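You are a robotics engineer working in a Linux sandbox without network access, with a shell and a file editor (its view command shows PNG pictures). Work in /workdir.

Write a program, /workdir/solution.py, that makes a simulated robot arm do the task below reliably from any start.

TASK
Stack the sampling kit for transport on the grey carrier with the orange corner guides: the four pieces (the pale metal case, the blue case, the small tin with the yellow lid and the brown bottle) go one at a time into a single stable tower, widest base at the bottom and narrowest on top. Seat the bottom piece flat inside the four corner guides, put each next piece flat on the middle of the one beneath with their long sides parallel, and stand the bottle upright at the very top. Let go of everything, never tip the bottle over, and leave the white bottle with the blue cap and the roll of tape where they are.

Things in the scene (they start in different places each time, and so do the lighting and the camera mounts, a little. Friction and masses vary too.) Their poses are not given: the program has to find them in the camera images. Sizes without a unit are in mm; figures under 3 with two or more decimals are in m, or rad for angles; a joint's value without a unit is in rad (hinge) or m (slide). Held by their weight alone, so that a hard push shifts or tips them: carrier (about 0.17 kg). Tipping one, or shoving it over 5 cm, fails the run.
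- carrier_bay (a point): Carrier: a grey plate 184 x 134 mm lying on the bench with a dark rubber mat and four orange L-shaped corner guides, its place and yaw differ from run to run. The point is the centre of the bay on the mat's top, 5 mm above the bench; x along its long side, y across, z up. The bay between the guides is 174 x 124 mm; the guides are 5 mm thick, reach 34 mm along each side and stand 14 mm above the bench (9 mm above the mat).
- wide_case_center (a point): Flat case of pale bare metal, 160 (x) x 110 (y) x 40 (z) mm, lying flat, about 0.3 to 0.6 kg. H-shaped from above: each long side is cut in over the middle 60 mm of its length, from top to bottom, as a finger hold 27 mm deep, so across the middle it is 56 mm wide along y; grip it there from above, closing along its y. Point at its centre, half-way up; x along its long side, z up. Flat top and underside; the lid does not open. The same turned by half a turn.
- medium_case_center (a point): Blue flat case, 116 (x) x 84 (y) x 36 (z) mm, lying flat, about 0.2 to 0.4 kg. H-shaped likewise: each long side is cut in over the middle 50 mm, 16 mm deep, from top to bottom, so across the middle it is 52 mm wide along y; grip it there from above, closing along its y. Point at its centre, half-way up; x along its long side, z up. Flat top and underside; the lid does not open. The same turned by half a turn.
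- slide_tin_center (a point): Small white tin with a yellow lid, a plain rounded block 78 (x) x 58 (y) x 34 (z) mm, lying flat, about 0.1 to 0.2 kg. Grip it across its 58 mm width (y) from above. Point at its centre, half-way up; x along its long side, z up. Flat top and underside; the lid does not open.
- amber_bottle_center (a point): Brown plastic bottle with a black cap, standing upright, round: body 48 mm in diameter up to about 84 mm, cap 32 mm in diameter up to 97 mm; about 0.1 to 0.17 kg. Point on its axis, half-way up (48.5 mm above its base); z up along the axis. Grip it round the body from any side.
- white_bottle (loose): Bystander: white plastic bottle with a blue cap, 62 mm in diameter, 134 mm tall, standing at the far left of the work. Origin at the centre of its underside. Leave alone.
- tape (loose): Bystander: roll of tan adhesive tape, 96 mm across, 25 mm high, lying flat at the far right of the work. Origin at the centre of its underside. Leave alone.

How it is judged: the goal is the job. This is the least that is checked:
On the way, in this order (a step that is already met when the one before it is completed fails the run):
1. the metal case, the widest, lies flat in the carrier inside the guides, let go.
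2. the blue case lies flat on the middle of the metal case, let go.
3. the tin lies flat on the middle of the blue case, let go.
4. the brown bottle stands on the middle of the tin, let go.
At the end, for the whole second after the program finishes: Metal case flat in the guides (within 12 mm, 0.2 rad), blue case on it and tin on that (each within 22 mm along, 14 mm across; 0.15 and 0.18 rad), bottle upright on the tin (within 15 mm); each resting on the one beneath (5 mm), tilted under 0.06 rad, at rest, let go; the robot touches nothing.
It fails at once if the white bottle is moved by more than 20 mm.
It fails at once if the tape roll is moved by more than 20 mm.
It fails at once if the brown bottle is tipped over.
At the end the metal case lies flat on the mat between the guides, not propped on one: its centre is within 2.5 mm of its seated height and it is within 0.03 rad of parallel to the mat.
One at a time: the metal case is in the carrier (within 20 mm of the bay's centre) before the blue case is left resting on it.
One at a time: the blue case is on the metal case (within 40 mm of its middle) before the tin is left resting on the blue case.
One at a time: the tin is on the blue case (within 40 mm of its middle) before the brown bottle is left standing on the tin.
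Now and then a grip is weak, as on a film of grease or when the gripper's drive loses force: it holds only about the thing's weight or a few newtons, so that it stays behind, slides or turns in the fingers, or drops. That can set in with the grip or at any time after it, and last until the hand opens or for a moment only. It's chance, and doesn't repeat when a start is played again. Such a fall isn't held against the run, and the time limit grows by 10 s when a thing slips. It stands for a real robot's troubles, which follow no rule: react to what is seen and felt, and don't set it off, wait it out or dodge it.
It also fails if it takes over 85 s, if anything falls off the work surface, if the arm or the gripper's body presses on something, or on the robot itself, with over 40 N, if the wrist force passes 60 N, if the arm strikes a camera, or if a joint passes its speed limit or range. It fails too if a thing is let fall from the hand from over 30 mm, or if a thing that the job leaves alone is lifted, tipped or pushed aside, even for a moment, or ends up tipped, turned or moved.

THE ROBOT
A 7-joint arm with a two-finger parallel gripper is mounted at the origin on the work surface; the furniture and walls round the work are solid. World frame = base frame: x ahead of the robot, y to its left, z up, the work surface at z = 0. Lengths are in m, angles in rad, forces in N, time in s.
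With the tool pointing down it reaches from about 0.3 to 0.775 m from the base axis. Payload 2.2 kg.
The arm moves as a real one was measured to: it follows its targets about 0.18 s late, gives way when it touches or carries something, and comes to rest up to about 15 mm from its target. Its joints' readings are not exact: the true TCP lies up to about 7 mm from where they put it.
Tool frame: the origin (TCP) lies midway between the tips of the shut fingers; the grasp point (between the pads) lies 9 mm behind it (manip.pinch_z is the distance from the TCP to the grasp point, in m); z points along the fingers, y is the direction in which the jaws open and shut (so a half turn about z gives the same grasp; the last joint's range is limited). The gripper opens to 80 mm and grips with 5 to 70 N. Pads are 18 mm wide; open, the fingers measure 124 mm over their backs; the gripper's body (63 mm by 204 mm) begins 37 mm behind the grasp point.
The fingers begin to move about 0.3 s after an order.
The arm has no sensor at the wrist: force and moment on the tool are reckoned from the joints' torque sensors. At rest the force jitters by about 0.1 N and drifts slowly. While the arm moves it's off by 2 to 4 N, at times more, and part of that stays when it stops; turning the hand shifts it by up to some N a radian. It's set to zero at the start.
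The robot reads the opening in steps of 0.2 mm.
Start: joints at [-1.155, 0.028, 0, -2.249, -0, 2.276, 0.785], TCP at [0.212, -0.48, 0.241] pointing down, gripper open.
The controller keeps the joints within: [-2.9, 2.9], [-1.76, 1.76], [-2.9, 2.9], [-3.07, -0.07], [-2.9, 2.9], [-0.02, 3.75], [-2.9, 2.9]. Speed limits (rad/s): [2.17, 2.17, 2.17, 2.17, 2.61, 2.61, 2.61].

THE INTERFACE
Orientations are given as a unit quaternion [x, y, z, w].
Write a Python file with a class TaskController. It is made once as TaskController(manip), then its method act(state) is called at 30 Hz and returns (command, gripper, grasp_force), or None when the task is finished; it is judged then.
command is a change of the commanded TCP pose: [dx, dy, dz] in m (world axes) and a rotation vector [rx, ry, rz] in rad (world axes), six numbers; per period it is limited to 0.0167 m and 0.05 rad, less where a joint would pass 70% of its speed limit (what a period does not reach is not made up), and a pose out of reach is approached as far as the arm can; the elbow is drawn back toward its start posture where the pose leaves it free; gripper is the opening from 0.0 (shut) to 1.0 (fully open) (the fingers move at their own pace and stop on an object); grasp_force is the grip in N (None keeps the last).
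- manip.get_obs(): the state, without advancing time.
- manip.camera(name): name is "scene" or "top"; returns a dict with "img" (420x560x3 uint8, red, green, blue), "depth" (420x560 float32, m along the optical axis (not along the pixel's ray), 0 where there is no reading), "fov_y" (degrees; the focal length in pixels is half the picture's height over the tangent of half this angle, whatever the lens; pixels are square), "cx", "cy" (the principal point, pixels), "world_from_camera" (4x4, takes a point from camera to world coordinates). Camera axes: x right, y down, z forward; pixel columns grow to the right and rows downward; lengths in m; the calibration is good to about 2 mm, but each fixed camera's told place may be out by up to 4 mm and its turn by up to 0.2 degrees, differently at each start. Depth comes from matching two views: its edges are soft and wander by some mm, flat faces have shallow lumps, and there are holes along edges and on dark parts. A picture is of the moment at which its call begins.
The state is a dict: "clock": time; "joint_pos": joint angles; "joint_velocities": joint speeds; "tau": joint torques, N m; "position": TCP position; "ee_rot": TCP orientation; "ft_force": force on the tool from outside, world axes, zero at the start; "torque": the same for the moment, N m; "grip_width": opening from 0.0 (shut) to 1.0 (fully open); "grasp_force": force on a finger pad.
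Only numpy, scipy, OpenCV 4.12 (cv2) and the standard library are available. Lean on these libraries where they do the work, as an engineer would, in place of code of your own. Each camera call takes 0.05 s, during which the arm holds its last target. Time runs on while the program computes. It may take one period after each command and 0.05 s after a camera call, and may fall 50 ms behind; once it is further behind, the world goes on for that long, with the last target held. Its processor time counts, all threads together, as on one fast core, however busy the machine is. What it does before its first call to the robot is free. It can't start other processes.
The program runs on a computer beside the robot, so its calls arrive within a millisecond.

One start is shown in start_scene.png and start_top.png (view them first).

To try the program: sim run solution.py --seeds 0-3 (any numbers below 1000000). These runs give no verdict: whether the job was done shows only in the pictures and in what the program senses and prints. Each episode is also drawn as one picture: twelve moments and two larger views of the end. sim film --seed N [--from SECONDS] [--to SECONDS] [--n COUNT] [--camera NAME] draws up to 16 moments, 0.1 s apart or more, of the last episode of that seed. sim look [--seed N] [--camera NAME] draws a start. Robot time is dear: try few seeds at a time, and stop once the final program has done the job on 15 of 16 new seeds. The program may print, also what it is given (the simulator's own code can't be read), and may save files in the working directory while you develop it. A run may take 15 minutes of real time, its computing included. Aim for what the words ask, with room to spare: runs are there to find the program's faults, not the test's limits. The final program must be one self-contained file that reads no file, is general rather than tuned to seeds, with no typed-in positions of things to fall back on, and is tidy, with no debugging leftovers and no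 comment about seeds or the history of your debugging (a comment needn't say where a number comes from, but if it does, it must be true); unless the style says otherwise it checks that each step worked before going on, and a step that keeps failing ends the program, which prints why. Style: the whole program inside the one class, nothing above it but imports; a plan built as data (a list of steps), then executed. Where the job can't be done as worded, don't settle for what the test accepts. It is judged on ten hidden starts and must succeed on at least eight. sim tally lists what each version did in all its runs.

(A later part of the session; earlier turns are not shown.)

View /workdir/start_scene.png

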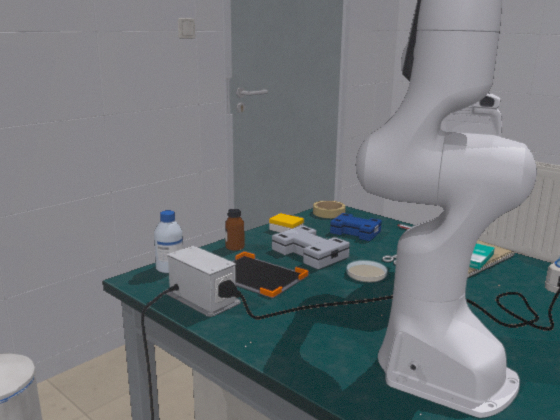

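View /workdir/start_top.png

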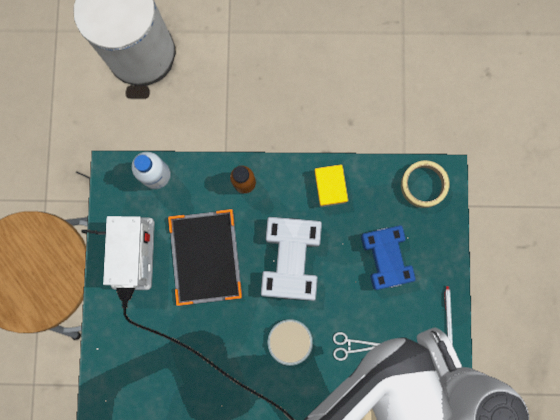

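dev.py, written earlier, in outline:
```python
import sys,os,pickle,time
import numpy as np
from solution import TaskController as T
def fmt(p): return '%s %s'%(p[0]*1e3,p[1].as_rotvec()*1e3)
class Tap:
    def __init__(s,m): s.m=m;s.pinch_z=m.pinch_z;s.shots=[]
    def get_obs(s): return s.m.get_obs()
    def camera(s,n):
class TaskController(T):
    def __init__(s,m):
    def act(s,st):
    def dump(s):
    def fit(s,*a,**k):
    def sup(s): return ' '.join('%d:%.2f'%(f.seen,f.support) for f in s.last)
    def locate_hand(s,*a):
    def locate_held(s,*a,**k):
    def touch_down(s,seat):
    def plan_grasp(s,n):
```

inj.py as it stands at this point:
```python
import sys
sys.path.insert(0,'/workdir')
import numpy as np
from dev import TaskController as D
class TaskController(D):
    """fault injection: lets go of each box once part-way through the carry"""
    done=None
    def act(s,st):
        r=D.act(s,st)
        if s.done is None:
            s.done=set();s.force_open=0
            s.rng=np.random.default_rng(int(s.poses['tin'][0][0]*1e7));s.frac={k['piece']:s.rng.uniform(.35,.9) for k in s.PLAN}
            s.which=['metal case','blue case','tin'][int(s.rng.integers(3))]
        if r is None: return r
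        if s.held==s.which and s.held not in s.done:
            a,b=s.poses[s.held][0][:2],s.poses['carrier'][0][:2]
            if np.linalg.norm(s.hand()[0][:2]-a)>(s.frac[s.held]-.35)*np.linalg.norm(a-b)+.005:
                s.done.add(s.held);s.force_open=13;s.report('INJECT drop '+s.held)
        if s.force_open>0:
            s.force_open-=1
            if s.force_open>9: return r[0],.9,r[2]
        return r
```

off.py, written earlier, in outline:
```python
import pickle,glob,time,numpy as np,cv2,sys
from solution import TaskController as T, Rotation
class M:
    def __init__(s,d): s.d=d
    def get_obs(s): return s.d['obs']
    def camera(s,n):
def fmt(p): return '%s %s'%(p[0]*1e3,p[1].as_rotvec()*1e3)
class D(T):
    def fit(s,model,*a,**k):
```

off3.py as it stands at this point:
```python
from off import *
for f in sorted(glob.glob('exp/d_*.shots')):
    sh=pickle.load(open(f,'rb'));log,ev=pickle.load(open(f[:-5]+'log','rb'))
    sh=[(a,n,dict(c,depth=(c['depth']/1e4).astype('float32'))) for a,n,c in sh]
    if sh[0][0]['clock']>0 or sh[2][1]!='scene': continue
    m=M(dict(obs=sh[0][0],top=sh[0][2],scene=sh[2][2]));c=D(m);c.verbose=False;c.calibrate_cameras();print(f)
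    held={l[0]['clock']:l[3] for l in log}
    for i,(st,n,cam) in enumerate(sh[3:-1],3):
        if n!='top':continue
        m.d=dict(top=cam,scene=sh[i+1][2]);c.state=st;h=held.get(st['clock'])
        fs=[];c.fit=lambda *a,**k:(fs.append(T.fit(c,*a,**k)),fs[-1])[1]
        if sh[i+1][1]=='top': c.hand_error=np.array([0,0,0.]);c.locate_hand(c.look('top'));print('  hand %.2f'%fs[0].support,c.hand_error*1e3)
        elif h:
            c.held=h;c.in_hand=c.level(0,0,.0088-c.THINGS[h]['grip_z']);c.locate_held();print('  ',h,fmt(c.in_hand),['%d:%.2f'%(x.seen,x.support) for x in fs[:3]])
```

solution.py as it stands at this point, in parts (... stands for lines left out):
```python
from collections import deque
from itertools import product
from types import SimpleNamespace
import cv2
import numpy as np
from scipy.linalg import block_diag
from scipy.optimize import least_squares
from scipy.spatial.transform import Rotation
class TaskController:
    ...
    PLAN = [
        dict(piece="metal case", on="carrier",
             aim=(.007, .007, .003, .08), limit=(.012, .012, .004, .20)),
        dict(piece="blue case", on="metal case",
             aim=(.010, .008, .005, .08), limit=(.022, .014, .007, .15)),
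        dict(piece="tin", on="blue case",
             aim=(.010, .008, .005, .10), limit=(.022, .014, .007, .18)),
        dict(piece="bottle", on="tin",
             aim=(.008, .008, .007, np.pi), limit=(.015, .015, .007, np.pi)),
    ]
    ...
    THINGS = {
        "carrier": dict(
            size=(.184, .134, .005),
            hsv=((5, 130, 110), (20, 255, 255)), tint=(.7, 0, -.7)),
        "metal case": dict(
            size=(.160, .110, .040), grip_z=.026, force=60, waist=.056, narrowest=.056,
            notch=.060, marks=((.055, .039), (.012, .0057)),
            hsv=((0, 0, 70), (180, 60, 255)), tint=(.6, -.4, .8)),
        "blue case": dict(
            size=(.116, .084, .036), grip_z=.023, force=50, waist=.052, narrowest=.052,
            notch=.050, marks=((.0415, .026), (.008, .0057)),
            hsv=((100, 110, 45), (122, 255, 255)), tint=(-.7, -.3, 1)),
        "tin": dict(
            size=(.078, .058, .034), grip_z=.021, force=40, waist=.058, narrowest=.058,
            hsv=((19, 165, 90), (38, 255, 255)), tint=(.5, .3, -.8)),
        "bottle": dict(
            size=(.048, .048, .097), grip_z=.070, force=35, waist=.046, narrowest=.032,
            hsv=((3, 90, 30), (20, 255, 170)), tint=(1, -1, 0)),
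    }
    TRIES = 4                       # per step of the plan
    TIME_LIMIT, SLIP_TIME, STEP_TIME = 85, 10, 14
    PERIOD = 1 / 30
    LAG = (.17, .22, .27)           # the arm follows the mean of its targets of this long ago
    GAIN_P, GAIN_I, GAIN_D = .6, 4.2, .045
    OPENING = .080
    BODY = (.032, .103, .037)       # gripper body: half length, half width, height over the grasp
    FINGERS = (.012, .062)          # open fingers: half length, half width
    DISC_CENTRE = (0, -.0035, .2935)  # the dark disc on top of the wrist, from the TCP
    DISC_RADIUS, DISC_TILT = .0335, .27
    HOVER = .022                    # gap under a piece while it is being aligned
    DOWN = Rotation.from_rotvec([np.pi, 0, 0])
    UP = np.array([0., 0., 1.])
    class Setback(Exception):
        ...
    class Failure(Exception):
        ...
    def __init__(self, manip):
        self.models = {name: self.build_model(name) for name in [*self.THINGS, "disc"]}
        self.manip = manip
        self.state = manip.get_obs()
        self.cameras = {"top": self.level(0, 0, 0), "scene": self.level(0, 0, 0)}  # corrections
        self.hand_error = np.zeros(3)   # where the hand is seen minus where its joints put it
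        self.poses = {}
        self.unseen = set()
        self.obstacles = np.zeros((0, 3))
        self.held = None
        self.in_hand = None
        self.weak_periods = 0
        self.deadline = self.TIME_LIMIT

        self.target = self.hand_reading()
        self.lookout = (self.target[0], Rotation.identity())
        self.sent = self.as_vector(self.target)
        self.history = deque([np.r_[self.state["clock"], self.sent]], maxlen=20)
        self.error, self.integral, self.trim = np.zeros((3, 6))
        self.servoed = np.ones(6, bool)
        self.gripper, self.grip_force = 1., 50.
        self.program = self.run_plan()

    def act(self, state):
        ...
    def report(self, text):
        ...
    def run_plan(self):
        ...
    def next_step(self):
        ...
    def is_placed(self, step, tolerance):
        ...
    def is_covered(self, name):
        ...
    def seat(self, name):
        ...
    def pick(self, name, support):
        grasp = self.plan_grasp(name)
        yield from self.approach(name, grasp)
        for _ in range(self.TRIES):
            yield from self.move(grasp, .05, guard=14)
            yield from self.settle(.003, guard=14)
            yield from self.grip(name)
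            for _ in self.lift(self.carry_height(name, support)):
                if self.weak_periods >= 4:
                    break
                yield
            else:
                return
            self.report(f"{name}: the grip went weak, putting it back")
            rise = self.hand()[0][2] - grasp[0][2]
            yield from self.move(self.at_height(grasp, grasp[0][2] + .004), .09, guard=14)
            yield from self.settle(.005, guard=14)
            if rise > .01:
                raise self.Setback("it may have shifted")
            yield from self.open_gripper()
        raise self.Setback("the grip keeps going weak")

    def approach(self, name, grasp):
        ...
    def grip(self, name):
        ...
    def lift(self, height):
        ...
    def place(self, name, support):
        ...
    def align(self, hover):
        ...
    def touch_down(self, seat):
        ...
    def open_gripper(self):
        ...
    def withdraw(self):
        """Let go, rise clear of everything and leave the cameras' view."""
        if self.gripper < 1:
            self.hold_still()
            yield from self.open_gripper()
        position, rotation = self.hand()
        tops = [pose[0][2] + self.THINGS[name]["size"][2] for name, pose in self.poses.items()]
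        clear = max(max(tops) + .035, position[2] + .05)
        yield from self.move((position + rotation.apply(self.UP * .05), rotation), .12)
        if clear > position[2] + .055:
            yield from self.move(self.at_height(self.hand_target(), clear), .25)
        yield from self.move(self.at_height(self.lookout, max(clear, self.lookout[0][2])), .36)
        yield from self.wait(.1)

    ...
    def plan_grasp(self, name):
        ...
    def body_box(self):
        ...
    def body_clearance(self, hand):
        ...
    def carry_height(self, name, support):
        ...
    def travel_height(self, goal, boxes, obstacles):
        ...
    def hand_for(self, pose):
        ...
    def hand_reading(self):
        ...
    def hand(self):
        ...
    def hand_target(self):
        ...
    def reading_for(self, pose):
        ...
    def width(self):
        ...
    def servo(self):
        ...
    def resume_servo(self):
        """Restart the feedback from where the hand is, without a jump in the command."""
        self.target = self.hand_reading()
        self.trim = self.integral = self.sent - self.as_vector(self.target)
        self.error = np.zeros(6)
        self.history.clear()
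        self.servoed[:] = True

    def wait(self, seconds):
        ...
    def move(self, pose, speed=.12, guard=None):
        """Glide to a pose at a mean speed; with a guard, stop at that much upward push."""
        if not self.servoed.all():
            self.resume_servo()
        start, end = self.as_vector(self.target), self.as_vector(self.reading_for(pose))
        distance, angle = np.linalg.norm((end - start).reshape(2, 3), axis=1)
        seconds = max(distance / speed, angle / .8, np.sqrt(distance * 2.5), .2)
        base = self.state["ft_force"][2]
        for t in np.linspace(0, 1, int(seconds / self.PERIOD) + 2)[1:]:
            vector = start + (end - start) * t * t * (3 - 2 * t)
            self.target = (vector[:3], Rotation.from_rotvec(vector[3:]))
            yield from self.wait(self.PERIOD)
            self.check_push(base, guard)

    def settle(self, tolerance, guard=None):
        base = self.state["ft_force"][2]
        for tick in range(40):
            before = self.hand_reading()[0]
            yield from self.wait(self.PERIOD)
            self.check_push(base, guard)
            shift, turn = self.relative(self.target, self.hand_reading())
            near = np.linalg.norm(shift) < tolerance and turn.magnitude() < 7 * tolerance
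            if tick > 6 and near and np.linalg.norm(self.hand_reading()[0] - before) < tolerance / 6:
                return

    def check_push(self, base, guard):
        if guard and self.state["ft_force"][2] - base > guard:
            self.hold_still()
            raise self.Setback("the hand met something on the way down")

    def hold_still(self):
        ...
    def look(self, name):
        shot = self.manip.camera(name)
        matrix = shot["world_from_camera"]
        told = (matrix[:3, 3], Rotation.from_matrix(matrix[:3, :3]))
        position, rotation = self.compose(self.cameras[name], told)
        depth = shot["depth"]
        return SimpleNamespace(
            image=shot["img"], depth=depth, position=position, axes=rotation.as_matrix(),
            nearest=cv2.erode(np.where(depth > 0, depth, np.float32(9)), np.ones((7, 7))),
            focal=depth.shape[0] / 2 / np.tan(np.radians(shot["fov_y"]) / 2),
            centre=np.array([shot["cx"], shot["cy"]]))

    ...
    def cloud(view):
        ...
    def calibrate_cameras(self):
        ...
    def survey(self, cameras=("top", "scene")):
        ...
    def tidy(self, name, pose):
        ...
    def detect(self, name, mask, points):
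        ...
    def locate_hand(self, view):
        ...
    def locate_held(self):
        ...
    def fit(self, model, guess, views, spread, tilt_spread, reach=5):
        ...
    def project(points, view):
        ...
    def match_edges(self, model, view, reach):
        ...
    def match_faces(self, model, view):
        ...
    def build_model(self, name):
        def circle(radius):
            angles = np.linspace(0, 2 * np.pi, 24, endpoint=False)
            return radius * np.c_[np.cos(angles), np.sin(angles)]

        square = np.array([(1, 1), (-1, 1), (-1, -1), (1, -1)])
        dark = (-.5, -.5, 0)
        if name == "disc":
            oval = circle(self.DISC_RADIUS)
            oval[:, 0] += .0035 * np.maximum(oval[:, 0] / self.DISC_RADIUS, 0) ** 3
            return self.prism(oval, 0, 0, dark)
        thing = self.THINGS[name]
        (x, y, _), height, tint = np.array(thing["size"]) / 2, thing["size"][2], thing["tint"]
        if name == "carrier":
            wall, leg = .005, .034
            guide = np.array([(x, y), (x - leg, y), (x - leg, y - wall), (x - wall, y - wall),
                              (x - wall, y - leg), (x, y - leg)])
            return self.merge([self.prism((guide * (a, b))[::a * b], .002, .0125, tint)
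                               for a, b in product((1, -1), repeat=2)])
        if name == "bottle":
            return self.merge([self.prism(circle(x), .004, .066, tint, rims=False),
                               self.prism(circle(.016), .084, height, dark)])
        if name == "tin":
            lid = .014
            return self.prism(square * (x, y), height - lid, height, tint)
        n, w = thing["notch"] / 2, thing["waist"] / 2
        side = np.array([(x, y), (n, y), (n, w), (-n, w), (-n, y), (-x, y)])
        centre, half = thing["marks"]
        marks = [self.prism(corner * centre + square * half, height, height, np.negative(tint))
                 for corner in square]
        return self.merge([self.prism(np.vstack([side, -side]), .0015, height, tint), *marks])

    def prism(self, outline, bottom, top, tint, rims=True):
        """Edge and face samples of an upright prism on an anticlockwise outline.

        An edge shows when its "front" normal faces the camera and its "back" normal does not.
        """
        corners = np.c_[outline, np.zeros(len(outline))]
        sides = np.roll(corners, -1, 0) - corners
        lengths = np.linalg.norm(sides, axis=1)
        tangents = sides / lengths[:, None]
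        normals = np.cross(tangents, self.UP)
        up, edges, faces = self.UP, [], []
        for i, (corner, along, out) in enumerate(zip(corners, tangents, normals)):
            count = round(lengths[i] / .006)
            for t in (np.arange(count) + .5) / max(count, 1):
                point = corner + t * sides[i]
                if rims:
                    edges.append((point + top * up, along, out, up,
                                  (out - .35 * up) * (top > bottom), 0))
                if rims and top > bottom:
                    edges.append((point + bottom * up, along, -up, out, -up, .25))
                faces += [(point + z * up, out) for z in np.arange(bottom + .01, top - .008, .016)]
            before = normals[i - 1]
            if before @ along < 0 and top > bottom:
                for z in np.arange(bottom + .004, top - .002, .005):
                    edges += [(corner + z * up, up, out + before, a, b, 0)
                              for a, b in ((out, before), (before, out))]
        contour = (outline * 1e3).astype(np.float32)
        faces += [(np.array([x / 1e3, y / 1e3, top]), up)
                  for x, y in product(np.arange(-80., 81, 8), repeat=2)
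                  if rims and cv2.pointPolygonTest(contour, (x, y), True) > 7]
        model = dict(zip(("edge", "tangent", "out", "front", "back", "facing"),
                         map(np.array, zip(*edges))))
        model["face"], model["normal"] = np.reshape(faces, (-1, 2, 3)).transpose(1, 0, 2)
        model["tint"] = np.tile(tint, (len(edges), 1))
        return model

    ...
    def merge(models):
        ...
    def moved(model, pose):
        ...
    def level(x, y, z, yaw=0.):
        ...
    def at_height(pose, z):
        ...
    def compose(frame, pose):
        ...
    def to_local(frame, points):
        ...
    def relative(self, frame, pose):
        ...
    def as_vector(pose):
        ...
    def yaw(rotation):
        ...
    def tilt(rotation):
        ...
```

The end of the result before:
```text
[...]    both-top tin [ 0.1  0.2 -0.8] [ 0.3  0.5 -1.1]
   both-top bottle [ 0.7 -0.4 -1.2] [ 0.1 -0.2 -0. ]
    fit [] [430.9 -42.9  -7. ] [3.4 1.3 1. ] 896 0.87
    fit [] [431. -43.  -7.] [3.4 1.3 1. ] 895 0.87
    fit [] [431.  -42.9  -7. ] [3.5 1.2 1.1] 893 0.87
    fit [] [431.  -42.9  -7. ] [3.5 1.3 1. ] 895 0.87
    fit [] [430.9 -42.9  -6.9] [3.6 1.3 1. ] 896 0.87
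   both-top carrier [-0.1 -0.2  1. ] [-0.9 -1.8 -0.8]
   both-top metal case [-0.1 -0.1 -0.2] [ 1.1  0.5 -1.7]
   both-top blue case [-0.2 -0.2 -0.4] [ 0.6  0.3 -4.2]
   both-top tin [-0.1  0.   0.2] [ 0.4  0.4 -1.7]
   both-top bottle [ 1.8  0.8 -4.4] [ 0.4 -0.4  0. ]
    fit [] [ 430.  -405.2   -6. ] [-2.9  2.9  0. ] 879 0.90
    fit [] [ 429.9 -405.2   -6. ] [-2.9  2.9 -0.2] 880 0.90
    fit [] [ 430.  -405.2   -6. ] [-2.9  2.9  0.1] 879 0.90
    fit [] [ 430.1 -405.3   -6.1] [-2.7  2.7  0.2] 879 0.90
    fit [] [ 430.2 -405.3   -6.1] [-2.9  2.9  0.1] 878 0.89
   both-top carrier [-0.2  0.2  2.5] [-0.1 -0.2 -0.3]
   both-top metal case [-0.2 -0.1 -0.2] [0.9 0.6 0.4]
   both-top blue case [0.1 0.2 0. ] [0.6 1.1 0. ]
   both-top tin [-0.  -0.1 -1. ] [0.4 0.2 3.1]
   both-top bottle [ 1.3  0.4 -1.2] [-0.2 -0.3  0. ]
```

```bash
cd /workdir; rm exp/d_*; cat > p5.py <<'E'
s=open('solution.py').read()
def rep(a,b,n=1):
    global s
    assert s.count(a)==n,(s.count(a),a)
    s=s.replace(a,b)
rep('''            rise = self.hand()[0][2] - grasp[0][2]
            yield from self.move(self.at_height(grasp, grasp[0][2] + .004), .09, guard=14)
            yield from self.settle(.005, guard=14)
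            if rise > .01:
                raise self.Setback("it may have shifted")
            yield from self.open_gripper()
        raise self.Setback("the grip keeps going weak")
''','''            yield from self.put_back(grasp)
        raise self.Setback("the grip keeps going weak")

    def put_back(self, grasp):
        """Lower a piece to where it was gripped and let go; if it had been lifted, look again."""
        rise = self.hand()[0][2] - grasp[0][2]
        self.target = self.at_height(self.target, self.hand_reading()[0][2])
        if rise > .03:
            yield from self.move(self.at_height(grasp, grasp[0][2] + .025), guard=14)
        yield from self.move(self.at_height(grasp, grasp[0][2] + .002), .04, guard=12)
        yield from self.settle(.004, guard=12)
        yield from self.open_gripper()
        if rise > .01:
            raise self.Setback("it may have shifted")
''')
rep('''            self.hold_still()
''','''            yield from self.hold_still()
''',2)
rep('''            self.check_push(base''','''            yield from self.check_push(base''',2)
rep('''        self.target = self.hand_reading()
        self.servoed[:] = False
''','''        """Stop where the hand is, without going any further down."""
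        self.target = self.at_height(self.target, max(self.target[0][2], self.hand_reading()[0][2]))
        self.servoed[:] = False
        for _ in range(8):
            yield
''')
open('solution.py','w').write(s)
E
python3 p5.py; sed -i 's/if not a: s.report(.hand/if not s.held: s.report('"'"'hand/' dev.py
cat > inj.py <<'E'
import sys
sys.path.insert(0,'/workdir')
import numpy as np
from dev import TaskController as D
class TaskController(D):
    """fault injection: low grip force at chosen moments"""
    done=None;until=-1
    def plan_grasp(s,n):
        g=D.plan_grasp(s,n)
        return s.compose(g,s.level(.009,0,0)) if n=='metal case' and n not in (s.done or ()) else g
    def act(s,st):
        r=D.act(s,st)
        if r is None: return r
        if s.done is None: s.done=set()
        if s.gripper==1: s.until=-1
        if s.held and s.held not in s.done:
            d=s.hand()[0]-s.poses[s.held][0];up=d[2]+s.in_hand[0][2];far=np.linalg.norm(d[:2])
            go={'metal case':(far>.1,.35),'blue case':(False,0),'tin':(True,99),'bottle':(up>.06,99)}[s.held]
            if go[0]: s.done.add(s.held);s.until=st['clock']+go[1];s.report('INJECT '+s.held)
        return (r[0],r[1],5.) if st['clock']<s.until else r
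E
sim run inj.py --seeds 26-28 > r3.txt; grep -v -e "hand \[" -e survey r3.txt | cut -c1-230
```

```text
seed 26: ran (66.03 s, 0.07 s of it while the program computed)
  peaks (forces smoothed over 0.04 s; joint_speed as a share of its limit): {'wrist_N': 7.88, 'joint_speed': 0.6}
  printed:
    [  0.0 s] grasp metal case [ 429.4 -413.2   16.7] [   0.     0.  -196.6] rel [ 0.   0.  17.2] clear 109
    [  6.1 s] held metal case [-10.6   1.1 -16.4] [-0.1  1.1 -5.1] | [-2.8  6.4  1. ] | 69:0.99 247:0.83
    [  6.9 s] INJECT metal case
    [  6.9 s] WEAK True f=5.0 w=55.8 z=70
    [  7.3 s] WEAK False f=59.9 w=55.3 z=72
    [  8.0 s] held metal case [-10.8   1.1 -16.1] [-0.  -6.3 -9.6] | [-3.2  5.9  0.3] | 69:1.00 329:0.88
    [  9.2 s] touch gap -2.1 Fz 1.1
    [ 11.8 s] grasp blue case [428.3 -48.   13.7] [   0.     0.  -130.8] rel [-0.  -6.  14.2] clear 14
    [ 18.3 s] held blue case [ -1.6   0.7 -13.2] [  0.1  -1.  -11.2] | [-3.9  4.7  2.2] | 69:0.99 195:0.78
    [ 19.7 s] held blue case [  0.5   1.3 -12.9] [  0.3  -3.7 -18.4] | [-3.3  5.8  1.3] | 68:1.00 200:0.75
    [ 21.0 s] held blue case [  0.6   1.  -12.4] [  0.5  -6.9 -25.4] | [-3.   5.5  0.3] | 69:1.00 196:0.70
    [ 22.9 s] touch gap 0.1 Fz 1.4
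    [ 25.4 s] grasp tin [ 582.2 -291.6   12. ] [  0.    0.  131.4] rel [-0.   0.  12.2] clear 31
    [ 30.2 s] INJECT tin
    [ 30.2 s] WEAK True f=5.0 w=57.7 z=12
    [ 30.3 s] tin: the grip went weak, putting it back
    [ 30.8 s] WEAK False f=5.0 w=57.7 z=12
    [ 33.7 s] held tin [  0.5   1.  -12.5] [ 0.1  1.6 -1.5] | [-3.3  5.6 -0.1] | 69:0.94 46:0.83
    [ 35.5 s] held tin [  1.4   1.2 -12.4] [ 0.2  1.9 -3.5] | [-3.   5.6  0.8] | 69:0.99 48:0.92
    [ 36.8 s] touch gap 0.3 Fz 5.2
    [ 39.1 s] grasp bottle [ 584.5 -137.8   59.9] [ 0.  0. -0.] rel [-0.  -0.  61.2] clear 79
    [ 45.1 s] INJECT bottle
    [ 45.1 s] WEAK True f=5.0 w=46.6 z=130
    [ 45.2 s] bottle: the grip went weak, putting it back
    [ 46.6 s] WEAK False f=5.0 w=46.6 z=62
    [ 47.3 s] bottle: it may have shifted
    [ 49.6 s] grasp bottle [ 585.9 -136.3   59.7] [0. 0. 0.] rel [ 0.   0.  61.2] clear 81
    [ 55.0 s] WEAK True f=19.6 w=45.8 z=60
    [ 55.1 s] bottle: the grip went weak, putting it back
    [ 55.6 s] WEAK False f=9.0 w=45.8 z=61
    [ 59.1 s] held bottle [  1.9   2.8 -61.5] [-0.1  2.4 -1.2] | [-3.2  5.1  0.4] | 69:0.88 58:0.95
    [ 61.0 s] held bottle [  2.3   3.4 -61.2] [-0.1  3.1 -0.4] | [-2.6  5.5  1.1] | 69:0.93 59:0.95
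    [ 62.2 s] touch gap -0.1 Fz 2.0
    [ 64.6 s] the tower is complete
       END metal case [ 0.1 -0.1 -0.6] [ 0.2 -0.   9.9]
       END blue case [ 0.1 -0.8  0.6] [-0.1  0.2 22.5]
       END tin [-1.9 -0.3  0.2] [ 0.2  0.3 -1.8]
       END bottle [ 3.  -3.4 -2.1] [  -0.4    0.1 -115.1]
    /workdir/exp/d_1944
seed 27: ran (67.17 s, 0.17 s of it while the program computed)
  peaks (forces smoothed over 0.04 s; joint_speed as a share of its limit): {'wrist_N': 12.34, 'joint_speed': 0.54}
  printed:
    [  0.0 s] grasp metal case [ 441.3 -220.8   17.1] [   0.     0.  -178.9] rel [-0.  -0.  17.2] clear 91
    [  5.8 s] held metal case [-10.3  -1.1 -15.8] [ 0.2 -2.6 -2.2] | [2.7 2.3 0.7] | 69:1.00 277:0.87
    [  6.5 s] INJECT metal case
    [  6.5 s] WEAK True f=5.0 w=55.8 z=54
    [  6.9 s] WEAK False f=60.0 w=55.3 z=60
    [  7.6 s] held metal case [-11.2  -0.8 -15.5] [ 0.4 -1.1 -1.4] | [1.3 1.4 1. ] | 69:0.99 289:0.90
    [  8.8 s] touch gap -0.5 Fz 2.2
    [ 11.8 s] grasp blue case [ 432.  -402.9   14. ] [   0.     0.  -247.8] rel [-0.   0.  14.2] clear 142
    [ 16.3 s] WEAK True f=32.7 w=51.4 z=13
    [ 16.4 s] blue case: the grip went weak, putting it back
    [ 17.2 s] WEAK False f=21.8 w=51.6 z=18
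    [ 20.3 s] held blue case [  2.   -1.  -12.7] [-0.   1.  -5.8] | [4.  2.9 0.5] | 69:1.00 114:0.91
    [ 23.2 s] held blue case [  2.   -1.2 -12.5] [ 0.1 -0.5  1.7] | [1.6 1.6 0.4] | 69:0.97 209:0.85
    [ 23.8 s] held blue case [  1.6  -0.4 -12.1] [ 0.2 -1.3 -0.7] | [1.5 1.6 0.4] | 69:1.00 200:0.85
    [ 24.9 s] touch gap 1.8 Fz 8.4
    [ 27.7 s] grasp tin [ 587.5 -301.6   12.3] [ 0.   0.  99.8] rel [-0.   0.  12.2] clear 38
    [ 32.5 s] INJECT tin
    [ 32.5 s] WEAK True f=5.0 w=58.0 z=12
    [ 32.6 s] tin: the grip went weak, putting it back
    [ 33.1 s] WEAK False f=5.0 w=57.7 z=13
    [ 36.0 s] held tin [ -0.5   0.9 -11.6] [ 0.   0.5 -0.3] | [3.  3.1 0.3] | 69:0.96 41:0.90
    [ 38.5 s] held tin [  0.2   0.3 -11.6] [0.1 1.8 3. ] | [1.6 1.6 0.9] | 69:1.00 54:0.91
    [ 39.8 s] touch gap 0.8 Fz 7.0
    [ 42.5 s] grasp bottle [ 599.7 -141.5   61.2] [ 0.  0. -0.] rel [ 0.  -0.  61.2] clear 80
    [ 48.5 s] INJECT bottle
    [ 48.5 s] WEAK True f=5.0 w=46.6 z=132
    [ 48.6 s] bottle: the grip went weak, putting it back
    [ 50.0 s] WEAK False f=5.0 w=46.8 z=63
    [ 50.7 s] bottle: it may have shifted
    [ 53.0 s] grasp bottle [ 600.5 -142.3   61. ] [ 0.  0. -0.] rel [-0.  -0.  61.2] clear 85
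    [ 59.8 s] held bottle [  0.8   1.3 -60.9] [-0.   1.1 -0.4] | [1.9 2.9 0.7] | 69:0.93 60:0.78
    [ 61.7 s] held bottle [  0.6   0.7 -60.4] [-0.   1.7 -0.8] | [2.1 1.8 0.8] | 68:0.97 56:0.88
    [ 62.9 s] touch gap 0.9 Fz 6.0
    [ 65.7 s] the tower is complete
       END metal case [ 1.1 -1.2 -0.9] [-0.1  0.5 -2.1]
       END blue case [ 2.5 -1.8  1. ] [  0.2   0.4 -16.1]
       END tin [ 0.2 -2.   0.5] [  0.2   0.2 -14.3]
       END bottle [ 3.8 -1.4 -0.9] [  0.4  -0.1 103.3]
    /workdir/exp/d_1947
seed 28: ran (64.73 s, 0.07 s of it while the program computed)
  peaks (forces smoothed over 0.04 s; joint_speed as a share of its limit): {'wrist_N': 8.02, 'joint_speed': 0.61}
  printed:
    [  0.0 s] grasp metal case [ 433.5 -400.    14.9] [  0.    0.  272.1] rel [ 0.   0.  17.2] clear 110
    [  6.7 s] held metal case [-10.1   2.3 -15.4] [-0.   0.1  7.8] | [0.9 7.7 0.8] | 69:1.00 220:0.89
    [  7.4 s] INJECT metal case
    [  7.5 s] WEAK True f=5.0 w=55.8 z=48
    [  7.8 s] WEAK False f=60.0 w=55.3 z=53
    [  8.6 s] held metal case [ -3.4  -0.5 -17.4] [   2.8 -301.1  -12.9] | [-0.1  7.2  1.7] | 68:1.00 289:0.37 292:0.36 303:0.41 288:0.71 227:0.27 286:0.82 312:0.50 304:0.42 292:0.72 147:0.16 289:0.77 267:0.65 172:0.41 309:0.57 17
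    [ 10.4 s] held metal case [ -1.7   1.7 -17.5] [   1.8 -298.5   -4.3] | [-1.7  7.5  1.7] | 69:0.94 327:0.88
    [ 12.5 s] touch gap 0.2 Fz 1.8
    [ 15.0 s] grasp blue case [438.8 -33.6  14.4] [  0.    0.  255.5] rel [-0.  -6.  14.2] clear 7
    [ 21.6 s] held blue case [  0.5   0.5 -12.4] [  0.1  -2.5 -17.3] | [-1.7  6.2  1.8] | 69:0.99 199:0.71
    [ 23.1 s] held blue case [ -0.6  -0.4 -12.8] [  0.3  -4.5 -17.5] | [-0.1  7.2  2.2] | 69:1.00 186:0.75
    [ 24.2 s] touch gap 1.3 Fz 5.0
    [ 26.6 s] grasp tin [ 590.2 -304.    10.9] [   0.     0.  -134.3] rel [-0.   0.  12.2] clear 66
    [ 31.2 s] INJECT tin
    [ 31.2 s] WEAK True f=5.0 w=57.7 z=12
    [ 31.3 s] tin: the grip went weak, putting it back
    [ 31.8 s] WEAK False f=5.0 w=57.7 z=12
    [ 34.7 s] held tin [  0.4   1.5 -12.6] [ 0.1  1.6 -1.4] | [-0.3  8.   0.7] | 68:0.96 56:0.89
    [ 36.6 s] held tin [  0.7   1.1 -11.9] [ 0.2  2.2 -1.7] | [0.1 7.1 1.6] | 69:1.00 51:0.92
    [ 37.8 s] touch gap -0.4 Fz 7.5
    [ 40.1 s] grasp bottle [ 584.5 -110.7   60.5] [0. 0. 0.] rel [ 0.  -0.  61.2] clear 63
    [ 46.1 s] INJECT bottle
    [ 46.2 s] WEAK True f=5.0 w=46.6 z=131
    [ 46.3 s] bottle: the grip went weak, putting it back
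    [ 47.7 s] WEAK False f=5.0 w=46.8 z=62
    [ 48.4 s] bottle: it may have shifted
    [ 50.7 s] grasp bottle [ 585.9 -110.    60.2] [0. 0. 0.] rel [ 0.  -0.  61.2] clear 62
    [ 57.5 s] held bottle [  1.6   1.2 -62. ] [-0.   0.9 -0.7] | [-1.3  7.1  1. ] | 69:0.88 61:0.82
    [ 59.6 s] held bottle [  1.4   1.3 -62.5] [-0.   0.4 -0.1] | [0.1 7.  2.1] | 69:0.99 58:0.76
    [ 60.9 s] touch gap -0.5 Fz 6.1
    [ 63.3 s] the tower is complete
       END metal case [-1.2 -0.4 -1.2] [ 0.1  0.6 -4.6]
       END blue case [1.4 0.1 0.7] [ 0.3 -0.2 15. ]
       END tin [-2.1 -1.6  0.7] [ 0.3  0.2 -4.9]
       END bottle [ 7.  -5.2 -3.3] [  0.2   0.1 172.8]
    /workdir/exp/d_1945
seed 26 drawn, picture: /workdir/pics/film_31_26.png
seed 27 drawn, picture: /workdir/pics/film_31_27.png
seed 28 drawn, picture: /workdir/pics/film_31_28.png
3 run
```

```bash
cd /workdir; cat > off4.py <<'E'
from off import *
ims=[]
for f in sorted(glob.glob('exp/d_*.shots')):
    sh=pickle.load(open(f,'rb'));sh=[(a,n,dict(c,depth=(c['depth']/1e4).astype('float32'))) for a,n,c in sh]
    m=M(dict(obs=sh[0][0],top=sh[0][2],scene=sh[2][2]));c=D(m);c.verbose=False;c.calibrate_cameras()
    m.d=dict(top=sh[-2][2],scene=sh[-1][2]);vs=[c.look('top'),c.look('scene')]
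    p=c.level(*c.poses['carrier'][0][:2],.081,c.yaw(c.poses['carrier'][1]));tin=c.fit(c.models['tin'],p,vs,.005,.004).pose;seat=c.level(*tin[0][:2],.115)
    b=c.models['bottle'];nf={**b,'face':b['face'][:0],'normal':b['normal'][:0]}
    for n,mod,v in(('both',b,vs),('top',b,vs[:1]),('edges',nf,vs)):
        r=c.fit(mod,seat,v,.005,.004);print(f,n,(r.pose[0]-seat[0])*1e3,r.support)
    ims.append(np.hstack([draw(c,v,[('bottle',seat),('tin',tin)],seat[0]+[0,0,.03],7,35) for v in vs]))
cv2.imwrite('a.png',np.vstack(ims))
E
python3 off4.py
```

View /workdir/a.png

```text
exp/d_1944.shots both [-2.7  4.4  0.8] 0.6048387096774194
exp/d_1944.shots top [-5.7  5.2 -1.5] 0.4897959183673469
exp/d_1944.shots edges [-3.6  5.5  1.2] 0.7340425531914894
exp/d_1945.shots both [-2.8  6.3  1.3] 0.532258064516129
exp/d_1945.shots top [-0.5  6.9 -0.1] 0.5869565217391305
exp/d_1945.shots edges [-3.5  6.7  1.6] 0.6421052631578947
exp/d_1947.shots both [ 3.7 -1.9 -0.1] 0.7096774193548387
exp/d_1947.shots top [ 3.4 -2.7  0. ] 0.5454545454545454
exp/d_1947.shots edges [ 3.9 -2.1 -0.1] 0.6931818181818182
```

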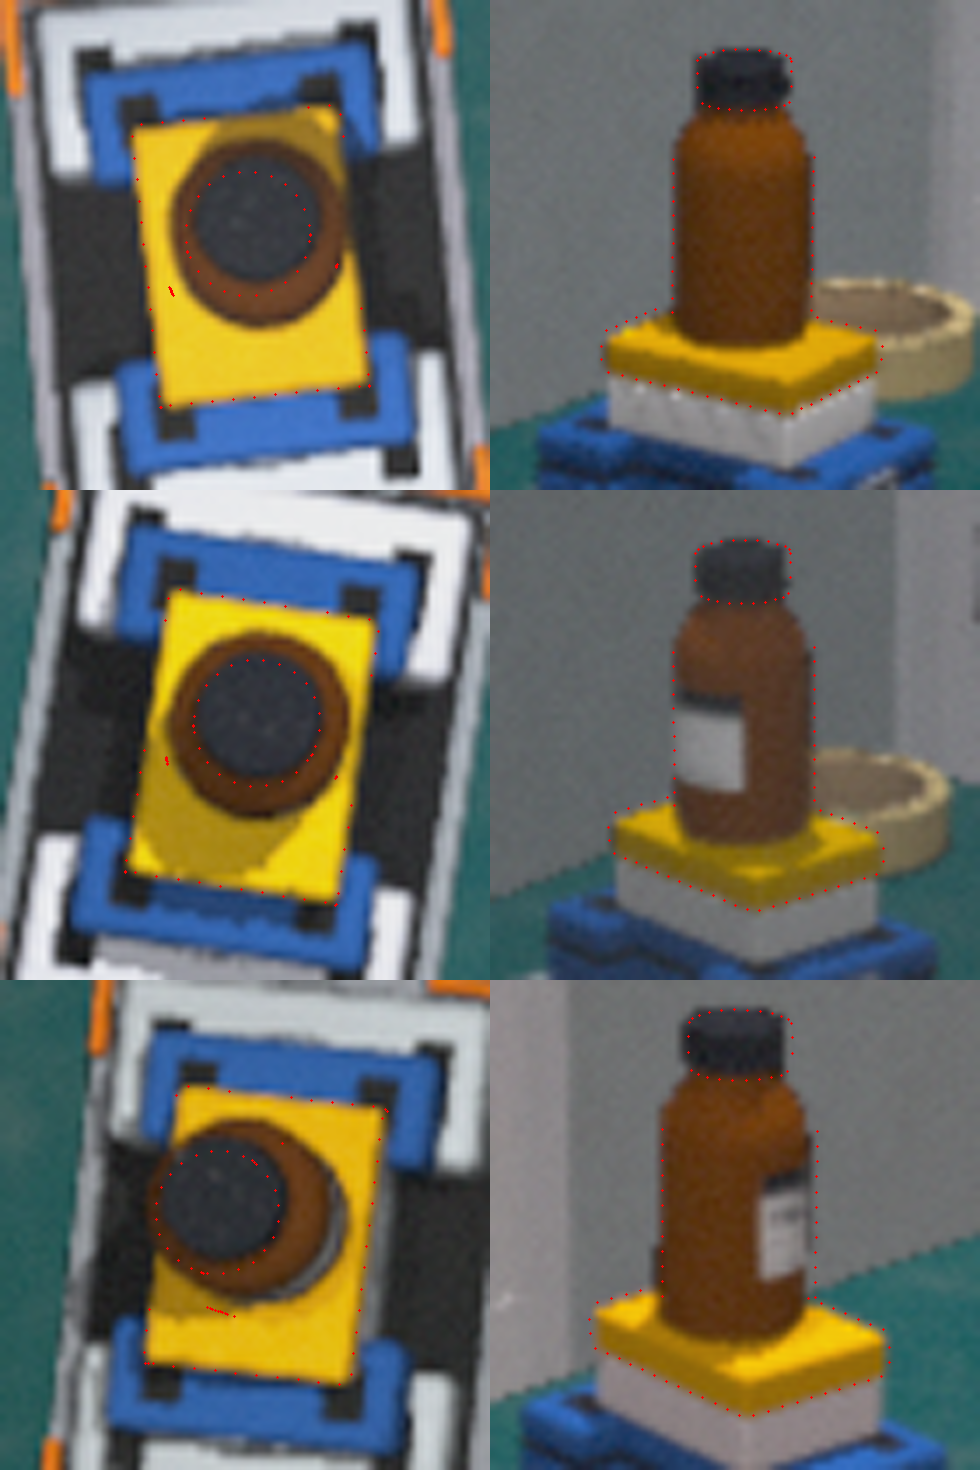

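```bash
cd /workdir; cat > p6.py <<'E'
s=open('solution.py').read()
def rep(a,b,n=1):
    global s
    assert s.count(a)==n,(s.count(a),a)
    s=s.replace(a,b)
rep('''            return self.merge([self.prism(circle(x), .004, .066, tint, rims=False),
                               self.prism(circle(.016), .084, height, dark)])
''','''            cap, not_brown = circle(.016), (-1, .9, .4)
            return self.merge([self.prism(circle(x), .004, .066, tint, "scene", rims=False),
                               self.prism(cap, .084, height, dark, "scene"),
                               self.prism(cap, height, height, not_brown, "top")])
''')
rep('tint, rims=True):','tint, camera="any", rims=True):')
rep('''        model["tint"] = np.tile(tint, (len(edges), 1))
''','''        model["tint"] = np.tile(tint, (len(edges), 1))
        model["camera"] = np.full(len(edges), camera)
''')
rep('''        use = clear & ((model["front"] * towards).sum(1) > model["facing"]) \\
            & ((model["back"] * towards).sum(1) <= 0)
''','''        use = (clear & np.isin(model["camera"], ("any", view.name))
               & ((model["front"] * towards).sum(1) > model["facing"])
               & ((model["back"] * towards).sum(1) <= 0))
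''')
rep('''            image=shot["img"], depth''','''            name=name, image=shot["img"], depth''')
rep('''        An edge shows when its "front" normal faces the camera and its "back" normal does not.
''','''        An edge shows when its "front" normal faces the camera (cosine above "facing") and its
        "back" normal does not. Edges are used with the named camera only.
''')
open('solution.py','w').write(s)
E
python3 p6.py; python3 off4.py; python3 off.py | grep -E "bottle"; python3 off3.py | grep bottle
```

```bash
cd /workdir; sed -n 60,400p solution.py; awk 'length>100' solution.py
```

```text
exp/d_1944.shots both [ 3.4 -2.7 -1.5] 0.926605504587156
exp/d_1944.shots top [ 3.6 -2.5 -0.6] 0.8823529411764706
exp/d_1944.shots edges [ 3.4 -2.7 -1.4] 0.9866666666666667
exp/d_1945.shots both [ 2.1 -0.8 -0.8] 0.8348623853211009
exp/d_1945.shots top [ 1.8 -0.5  0.1] 1.0
exp/d_1945.shots edges [ 1.9 -0.6 -1. ] 0.8533333333333334
exp/d_1947.shots both [ 3.7 -1.5 -0.1] 0.825
exp/d_1947.shots top [ 3.8 -1.7 -0.1] 1.0
exp/d_1947.shots edges [ 3.8 -1.7  0. ] 0.8783783783783784
    fit ['bottle'] [ 585.  -323.8    0.8] [ 6.6 -6.1  0. ] 34 1.00
    fit ['bottle'] [ 584.4 -324.6    0.8] [ 0.1 -0.  -0. ] 34 1.00
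   both-top bottle [ 0.7 -0.  -1.7] [ 0.1 -0.2  0. ]
    fit ['bottle'] [ 595.4 -135.6    1.5] [ -2.4 -11.8   0. ] 34 1.00
    fit ['bottle'] [ 594.1 -135.4    2.3] [-0.  -0.1  0. ] 34 1.00
   both-top bottle [ 1.6  1.4 -3.8] [ 0.8 -0.5  0. ]
    fit ['bottle'] [ 586.7 -124.1   -0.3] [ 2.  -5.5 -0. ] 34 1.00
    fit ['bottle'] [ 586.1 -124.2   -0.1] [-0. -0. -0.] 34 1.00
   both-top bottle [ 1.   0.4 -0.5] [ 0.  -0.4  0. ]
    fit ['bottle'] [ 592.9 -306.3    0.5] [  0.2 -12.4   0. ] 34 1.00
    fit ['bottle'] [ 591.6 -306.4    0.6] [ 0.  -0.1  0. ] 34 1.00
   both-top bottle [ 0.3 -0.  -1.6] [-0.3  0.2  0. ]
    fit ['bottle'] [ 593.4 -115.7   -1.3] [ 9.1 -9.1  0. ] 34 0.94
    fit ['bottle'] [ 592.6 -116.8   -1.4] [ 0.1 -0.  -0. ] 34 0.94
   both-top bottle [ 0.8  0.6 -0.5] [-0.  -0.3  0. ]
    fit ['bottle'] [ 596.8 -120.8   -2.1] [-2.   0.2 -0. ] 34 0.97
    fit ['bottle'] [ 597.  -120.6   -2.5] [-0.  0. -0.] 34 0.97
   both-top bottle [0.2 0.8 1.5] [ 0.6 -0.4  0. ]
    fit ['bottle'] [ 595.6 -318.8    2. ] [-12.9  -0.9  -0. ] 34 0.97
    fit ['bottle'] [ 595.4 -317.6    2.3] [-0.1 -0.   0. ] 34 0.97
   both-top bottle [ 0.7  0.3 -1.2] [ 0.3 -0.3  0. ]
    fit ['bottle'] [ 595.8 -307.3    2. ] [-7.4 -9.  -0. ] 34 1.00
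    fit ['bottle'] [ 594.8 -306.5    2.2] [-0.1 -0.1  0. ] 34 1.00
   both-top bottle [ 0.3  0.1 -1.2] [ 0.3 -0.   0. ]
   bottle [  1.9   2.5 -61.3] [-0.1  2.  -1.2] ['69:0.88', '58:0.95']
   bottle [  2.4   2.6 -61.4] [-0.1  1.9  1. ] ['69:0.94', '60:0.93']
   bottle [  1.6   1.9 -62.3] [-0.1  0.9 -0.7] ['69:0.90', '62:0.84']
   bottle [  0.9   1.9 -62.5] [-0.   0.2  0.8] ['69:0.99', '59:0.78']
   bottle [  1.    1.3 -60.9] [-0.   1.  -0.5] ['69:0.93', '60:0.78']
   bottle [  0.6   0.5 -60.6] [-0.   0.8 -0.2] ['68:0.99', '58:0.88']
```

```text
    GAIN_P, GAIN_I, GAIN_D = .6, 4.2, .045
    OPENING = .080
    BODY = (.032, .103, .037)       # gripper body: half length, half width, height over the grasp
    FINGERS = (.012, .062)          # open fingers: half length, half width
    DISC_CENTRE = (0, -.0035, .2935)  # the dark disc on top of the wrist, from the TCP
    DISC_RADIUS, DISC_TILT = .0335, .27
    HOVER = .022                    # gap under a piece while it is being aligned
    DOWN = Rotation.from_rotvec([np.pi, 0, 0])
    UP = np.array([0., 0., 1.])

    class Setback(Exception):
        """An attempt went wrong: clear the hand, look again and retry."""

    class Failure(Exception):
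        """The job cannot be finished."""

    def __init__(self, manip):
        self.models = {name: self.build_model(name) for name in [*self.THINGS, "disc"]}
        self.manip = manip
        self.state = manip.get_obs()
        self.cameras = {"top": self.level(0, 0, 0), "scene": self.level(0, 0, 0)}  # corrections
        self.hand_error = np.zeros(3)   # where the hand is seen minus where its joints put it
        self.poses = {}
        self.unseen = set()
        self.obstacles = np.zeros((0, 3))
        self.held = None
        self.in_hand = None
        self.weak_periods = 0
        self.deadline = self.TIME_LIMIT

        self.target = self.hand_reading()
        self.lookout = (self.target[0], Rotation.identity())
        self.sent = self.as_vector(self.target)
        self.history = deque([np.r_[self.state["clock"], self.sent]], maxlen=20)
        self.error, self.integral, self.trim = np.zeros((3, 6))
        self.servoed = np.ones(6, bool)
        self.gripper, self.grip_force = 1., 50.
        self.program = self.run_plan()

    def act(self, state):
        self.state = state
        weak = self.held and state["grasp_force"] < self.grip_force / 2
        self.weak_periods = self.weak_periods + 1 if weak else 0
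        try:
            next(self.program)
        except StopIteration:
            return None
        except self.Failure as why:
            self.report(f"giving up: {why}")
            return None
        return self.servo(), self.gripper, self.grip_force

    def report(self, text):
        print(f"[{self.state['clock']:5.1f} s] {text}")

    # ------------------------------------------------------------------ plan

    def run_plan(self):
        self.calibrate_cameras()
        tries = [0] * len(self.PLAN)
        while (index := self.next_step()) is not None:
            step = self.PLAN[index]
            if tries[index] == self.TRIES:
                raise self.Failure(f"the {step['piece']} is not in place after {self.TRIES} tries")
            tries[index] += 1
            try:
                yield from self.pick(step["piece"], step["on"])
                yield from self.place(step["piece"], step["on"])
            except self.Setback as why:
                self.report(f"{step['piece']}: {why}")
            yield from self.withdraw()
            self.survey()
        self.report("the tower is complete")

    def next_step(self):
        """Index of the first step of the plan that the last survey shows as not done."""
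        for index, step in enumerate(self.PLAN):
            covered = self.is_covered(step["piece"])
            if step["piece"] in self.unseen and not covered:
                raise self.Failure(f"cannot find the {step['piece']} the right way up")
            late = self.state["clock"] + self.STEP_TIME * (len(self.PLAN) - index) > self.deadline
            if self.is_placed(step, step["limit" if covered or late else "aim"]):
                continue
            if covered:
                raise self.Failure(f"the {step['piece']} is out of place under another piece")
            return index
        return None

    def is_placed(self, step, tolerance):
        shift, turn = self.relative(self.seat(step["on"]), self.poses[step["piece"]])
        return np.all(np.abs([*shift, self.yaw(turn)]) < tolerance) and self.tilt(turn) < .05

    def is_covered(self, name):
        size = np.array(self.THINGS[name]["size"])
        shifts = [self.relative(self.poses[name], self.poses[step["piece"]])[0]
                  for step in self.PLAN]
        return any(np.all(abs(s[:2]) < size[:2] / 2) and s[2] > size[2] - .01 for s in shifts)

    def seat(self, name):
        """The level pose in the middle of the top of a thing."""
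        position, rotation = self.poses[name]
        top = position + rotation.apply(self.UP * self.THINGS[name]["size"][2])
        return self.level(*top, self.yaw(rotation))

    # ------------------------------------------------------------------ skills

    def pick(self, name, support):
        grasp = self.plan_grasp(name)
        yield from self.approach(name, grasp)
        for _ in range(self.TRIES):
            yield from self.move(grasp, .05, guard=14)
            yield from self.settle(.003, guard=14)
            yield from self.grip(name)
            for _ in self.lift(self.carry_height(name, support)):
                if self.weak_periods >= 4:
                    break
                yield
            else:
                return
            self.report(f"{name}: the grip went weak, putting it back")
            yield from self.put_back(grasp)
        raise self.Setback("the grip keeps going weak")

    def put_back(self, grasp):
        """Lower a piece to where it was gripped and let go; if it had been lifted, look again."""
        rise = self.hand()[0][2] - grasp[0][2]
        self.target = self.at_height(self.target, self.hand_reading()[0][2])
        if rise > .03:
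            yield from self.move(self.at_height(grasp, grasp[0][2] + .025), guard=14)
        yield from self.move(self.at_height(grasp, grasp[0][2] + .002), .04, guard=12)
        yield from self.settle(.004, guard=12)
        yield from self.open_gripper()
        if rise > .01:
            raise self.Setback("it may have shifted")

    def approach(self, name, grasp):
        """Bring the open fingers to just above a piece."""
        thing = self.THINGS[name]
        depth = thing["size"][2] - thing["grip_z"] + self.manip.pinch_z
        above = self.compose(grasp, self.level(0, 0, depth + .018))
        height = self.travel_height(above, [(*self.FINGERS, 0), self.body_box()], self.obstacles)
        height = max(height, above[0][2] + .02, self.hand()[0][2] - .1)
        yield from self.move(self.at_height(above, height), .34)
        yield from self.wait(.35)
        self.locate_hand(self.look("top"))
        yield from self.move(above, .16, guard=20)
        yield from self.settle(.003, guard=14)

    def grip(self, name):
        thing = self.THINGS[name]
        self.servoed[:] = False
        self.gripper, self.grip_force = 0., thing["force"]
        widths = [self.width()]
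        while len(widths) < 45 and (widths[-1] > widths[0] - .006 or np.ptp(widths[-4:]) > 5e-4):
            yield
            widths.append(self.width())
        if abs(self.width() - thing["waist"]) > .005:
            raise self.Setback(f"the fingers closed to {self.width() * 1e3:.0f} mm")
        self.held = name
        # Closing centres the piece between the pads and squares it to them.
        shift = self.to_local(self.hand(), self.poses[name][0])
        self.in_hand = (shift * [1, 0, 1], Rotation.identity())

    def lift(self, height):
        """Raise the held piece to travel height, and further if it is seen to hang low."""
        expected = self.in_hand[0][2]
        yield from self.move(self.at_height(self.hand(), height), .12)
        yield from self.settle(.006)
        self.locate_held()
        sag = expected - self.in_hand[0][2]
        if sag > .005:
            yield from self.move(self.at_height(self.hand_target(), height + sag))

    def place(self, name, support):
        seat = self.seat(support)
        hover = self.compose(seat, self.level(0, 0, self.HOVER))
        yield from self.move(self.at_height(self.hand_for(hover), self.hand_target()[0][2]), .22)
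        for _ in range(self.TRIES):
            yield from self.align(hover)
            gap = yield from self.touch_down(seat)
            if gap < .005 or support != "carrier":
                break
            self.locate_held()
            if self.hand()[0][2] - self.hand_for(seat)[0][2] < .005:
                break
            self.report(f"{name}: caught on a guide, aligning it again")
        self.poses[name] = self.compose(self.hand(), self.in_hand)
        yield from self.open_gripper()

    def align(self, hover):
        """Bring the held piece, as the cameras see it, to a pose."""
        for _ in range(3):
            yield from self.move(self.hand_for(hover), guard=20)
            yield from self.settle(.0025)
            self.locate_held()
            shift, turn = self.relative(self.hand(), self.hand_for(hover))
            if self.weak_periods or np.linalg.norm(shift[:2]) < .003 and turn.magnitude() < .03:
                break
        self.target = self.reading_for(self.hand_for(hover))

    def touch_down(self, seat):
        """Lower the held piece until it is felt to land; returns its height over the seat."""
        floor, speed = self.hand_for(seat)[0][2], .03
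        self.servoed[2] = False
        forces, heights = [], []
        while True:
            forces.append(self.state["ft_force"][2])
            heights.append(self.hand()[0][2])
            load = np.mean(forces[-3:]) - np.median(forces[:8])
            stalled = len(heights) > 8 and heights[-4] - heights[-1] < .0008
            gap = heights[-1] - floor
            landed = stalled and load > (4.5 if gap < .006 else 8)
            if landed or load > 18 or gap < -.007:
                break
            if len(heights) * self.PERIOD > 7:
                raise self.Setback("it never landed")
            # Joint friction makes the hand wander sideways: slow down until that is corrected.
            wander = np.linalg.norm(self.error[:2]) if gap > .004 and not self.weak_periods else 0
            pace = speed * np.interp(wander, (.0015, .003), (1, .2))
            self.target = (self.target[0] - self.UP * pace * self.PERIOD, self.target[1])
            yield from self.wait(self.PERIOD)
        self.target = (self.target[0] + self.UP * speed * np.mean(self.LAG), self.target[1])
        self.servoed[:] = False
        return gap

    def open_gripper(self):
        self.held, self.gripper = None, 1.
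        self.servoed[:] = False
        for _ in range(45):
            if self.width() > self.OPENING - .005:
                break
            yield

    def withdraw(self):
        """Let go, rise clear of everything and leave the cameras' view."""
        if self.gripper < 1:
            yield from self.hold_still()
            yield from self.open_gripper()
        position, rotation = self.hand()
        tops = [pose[0][2] + self.THINGS[name]["size"][2] for name, pose in self.poses.items()]
        clear = max(max(tops) + .035, position[2] + .05)
        yield from self.move((position + rotation.apply(self.UP * .05), rotation), .12)
        if clear > position[2] + .055:
            yield from self.move(self.at_height(self.hand_target(), clear), .25)
        yield from self.move(self.at_height(self.lookout, max(clear, self.lookout[0][2])), .36)
        yield from self.wait(.1)

    # ------------------------------------------------------------------ grasp and path planning

    def plan_grasp(self, name):
        """Hand pose for gripping a piece, shifted a little if the body would graze something."""
        thing = self.THINGS[name]
        position, rotation = self.poses[name]
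        if self.tilt(rotation) > .7:
            raise self.Failure(f"the {name} lies on its side")
        if self.tilt(rotation) < .05:
            rotation = self.level(0, 0, 0, self.yaw(rotation))[1]
        turns = (0, .4, -.4, .8, -.8, 1.3, -1.3) if name == "bottle" else (0,)
        spare = min(.006, (self.OPENING - thing["waist"]) / 2 - .006)
        tip_z = thing["grip_z"] - self.manip.pinch_z
        grasps = [self.compose((position, rotation), self.level(0, side * spare, tip_z, turn))
                  for turn, side in product(turns, (0, .5, -.5, 1, -1))]
        return max(grasps, key=lambda grasp: min(self.body_clearance(grasp), .012))

    def body_box(self):
        return (*self.BODY[:2], self.BODY[2] + self.manip.pinch_z)

    def body_clearance(self, hand):
        *half, base = self.body_box()
        points = self.to_local(hand, self.obstacles)
        gaps = (abs(points[points[:, 2] > base - .003, :2]) - half).max(1)
        return np.sort(np.r_[gaps, np.ones(4)])[3]

    def carry_height(self, name, support):
        """Hand height at which the held piece and the gripper clear the way to the support."""
        half = np.array(self.THINGS[name]["size"][:2]) / 2
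        own = np.all(abs(self.to_local(self.poses[name], self.obstacles)[:, :2]) < half + .012, 1)
        goal = self.hand_for(self.seat(support))
        boxes = [(*half, self.in_hand[0][2]), self.body_box()]
        return max(self.travel_height(goal, boxes, self.obstacles[~own]),
                   goal[0][2] + self.HOVER, self.hand()[0][2] + self.HOVER)

    def travel_height(self, goal, boxes, obstacles):
        """Lowest hand height at which boxes (half length, half width, base) clear the way."""
        start, end = self.as_vector(self.hand()), self.as_vector(goal)
        height = 0.
        for x, y, _, _, _, yaw in np.linspace(start, end, 20):
            points = self.to_local(self.level(x, y, 0, yaw), obstacles)
            for *half, base in boxes:
                below = np.all(abs(points[:, :2]) < np.add(half, .018), 1)
                height = max(height, points[below, 2].max(initial=0) + self.HOVER - base)
        return height

    def hand_for(self, pose):
        """The hand pose that puts the held piece at a pose."""
        position, rotation = pose
        if self.held == "bottle":
            rotation = self.level(0, 0, 0, self.yaw(self.hand_target()[1] * self.in_hand[1]))[1]
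        rotation = rotation * self.in_hand[1].inv()
        return position - rotation.apply(self.in_hand[0]), rotation

    # ------------------------------------------------------------------ motion

    def hand_reading(self):
        """TCP pose by the joints; the rotation is the identity with the fingers straight down."""
        return np.array(self.state["position"]), Rotation.from_quat(self.state["ee_rot"]) * self.DOWN

    def hand(self):
        position, rotation = self.hand_reading()
        return position + self.hand_error, rotation

    def hand_target(self):
        return self.target[0] + self.hand_error, self.target[1]

    def reading_for(self, pose):
        return pose[0] - self.hand_error, pose[1]

    def width(self):
        return self.state["grip_width"] * self.OPENING

    def servo(self):
        """The next command: the target, trimmed by PID feedback against friction and sag."""
        now, target = self.state["clock"], self.as_vector(self.target)
        self.history.append(np.r_[now, target])
        times, *past = np.transpose(self.history)
        due = np.array([np.interp(now - np.array(self.LAG), times, axis).mean() for axis in past])
        error = due - self.as_vector(self.hand_reading())
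        limit = np.repeat([.03, .08], 3)
        self.integral = np.clip(self.integral + self.GAIN_I * self.PERIOD * error, -limit, limit)
        self.integral = np.where(self.servoed, self.integral, self.trim)
        rate = (error - self.error) / max(now - times[max(len(times) - 2, 0)], self.PERIOD)
        self.error = error
        self.trim = self.integral + (self.GAIN_P * error + self.GAIN_D * rate) * self.servoed
        wanted = target + self.trim
        turn = Rotation.from_rotvec(wanted[3:]) * Rotation.from_rotvec(self.sent[3:]).inv()
        command = np.r_[wanted[:3] - self.sent[:3], turn.as_rotvec()]
        share = 1 / max(1, np.linalg.norm(command[:3]) / .0166, np.linalg.norm(command[3:]) / .049)
        self.sent += share * (wanted - self.sent)
        return share * command

    def resume_servo(self):
        return np.array(self.state["position"]), Rotation.from_quat(self.state["ee_rot"]) * self.DOWN
            if tick > 6 and near and np.linalg.norm(self.hand_reading()[0] - before) < tolerance / 6:
        return model["edge"][use][found], pulls[found] / noise, offsets[best[found]] / noise, use.sum()
```

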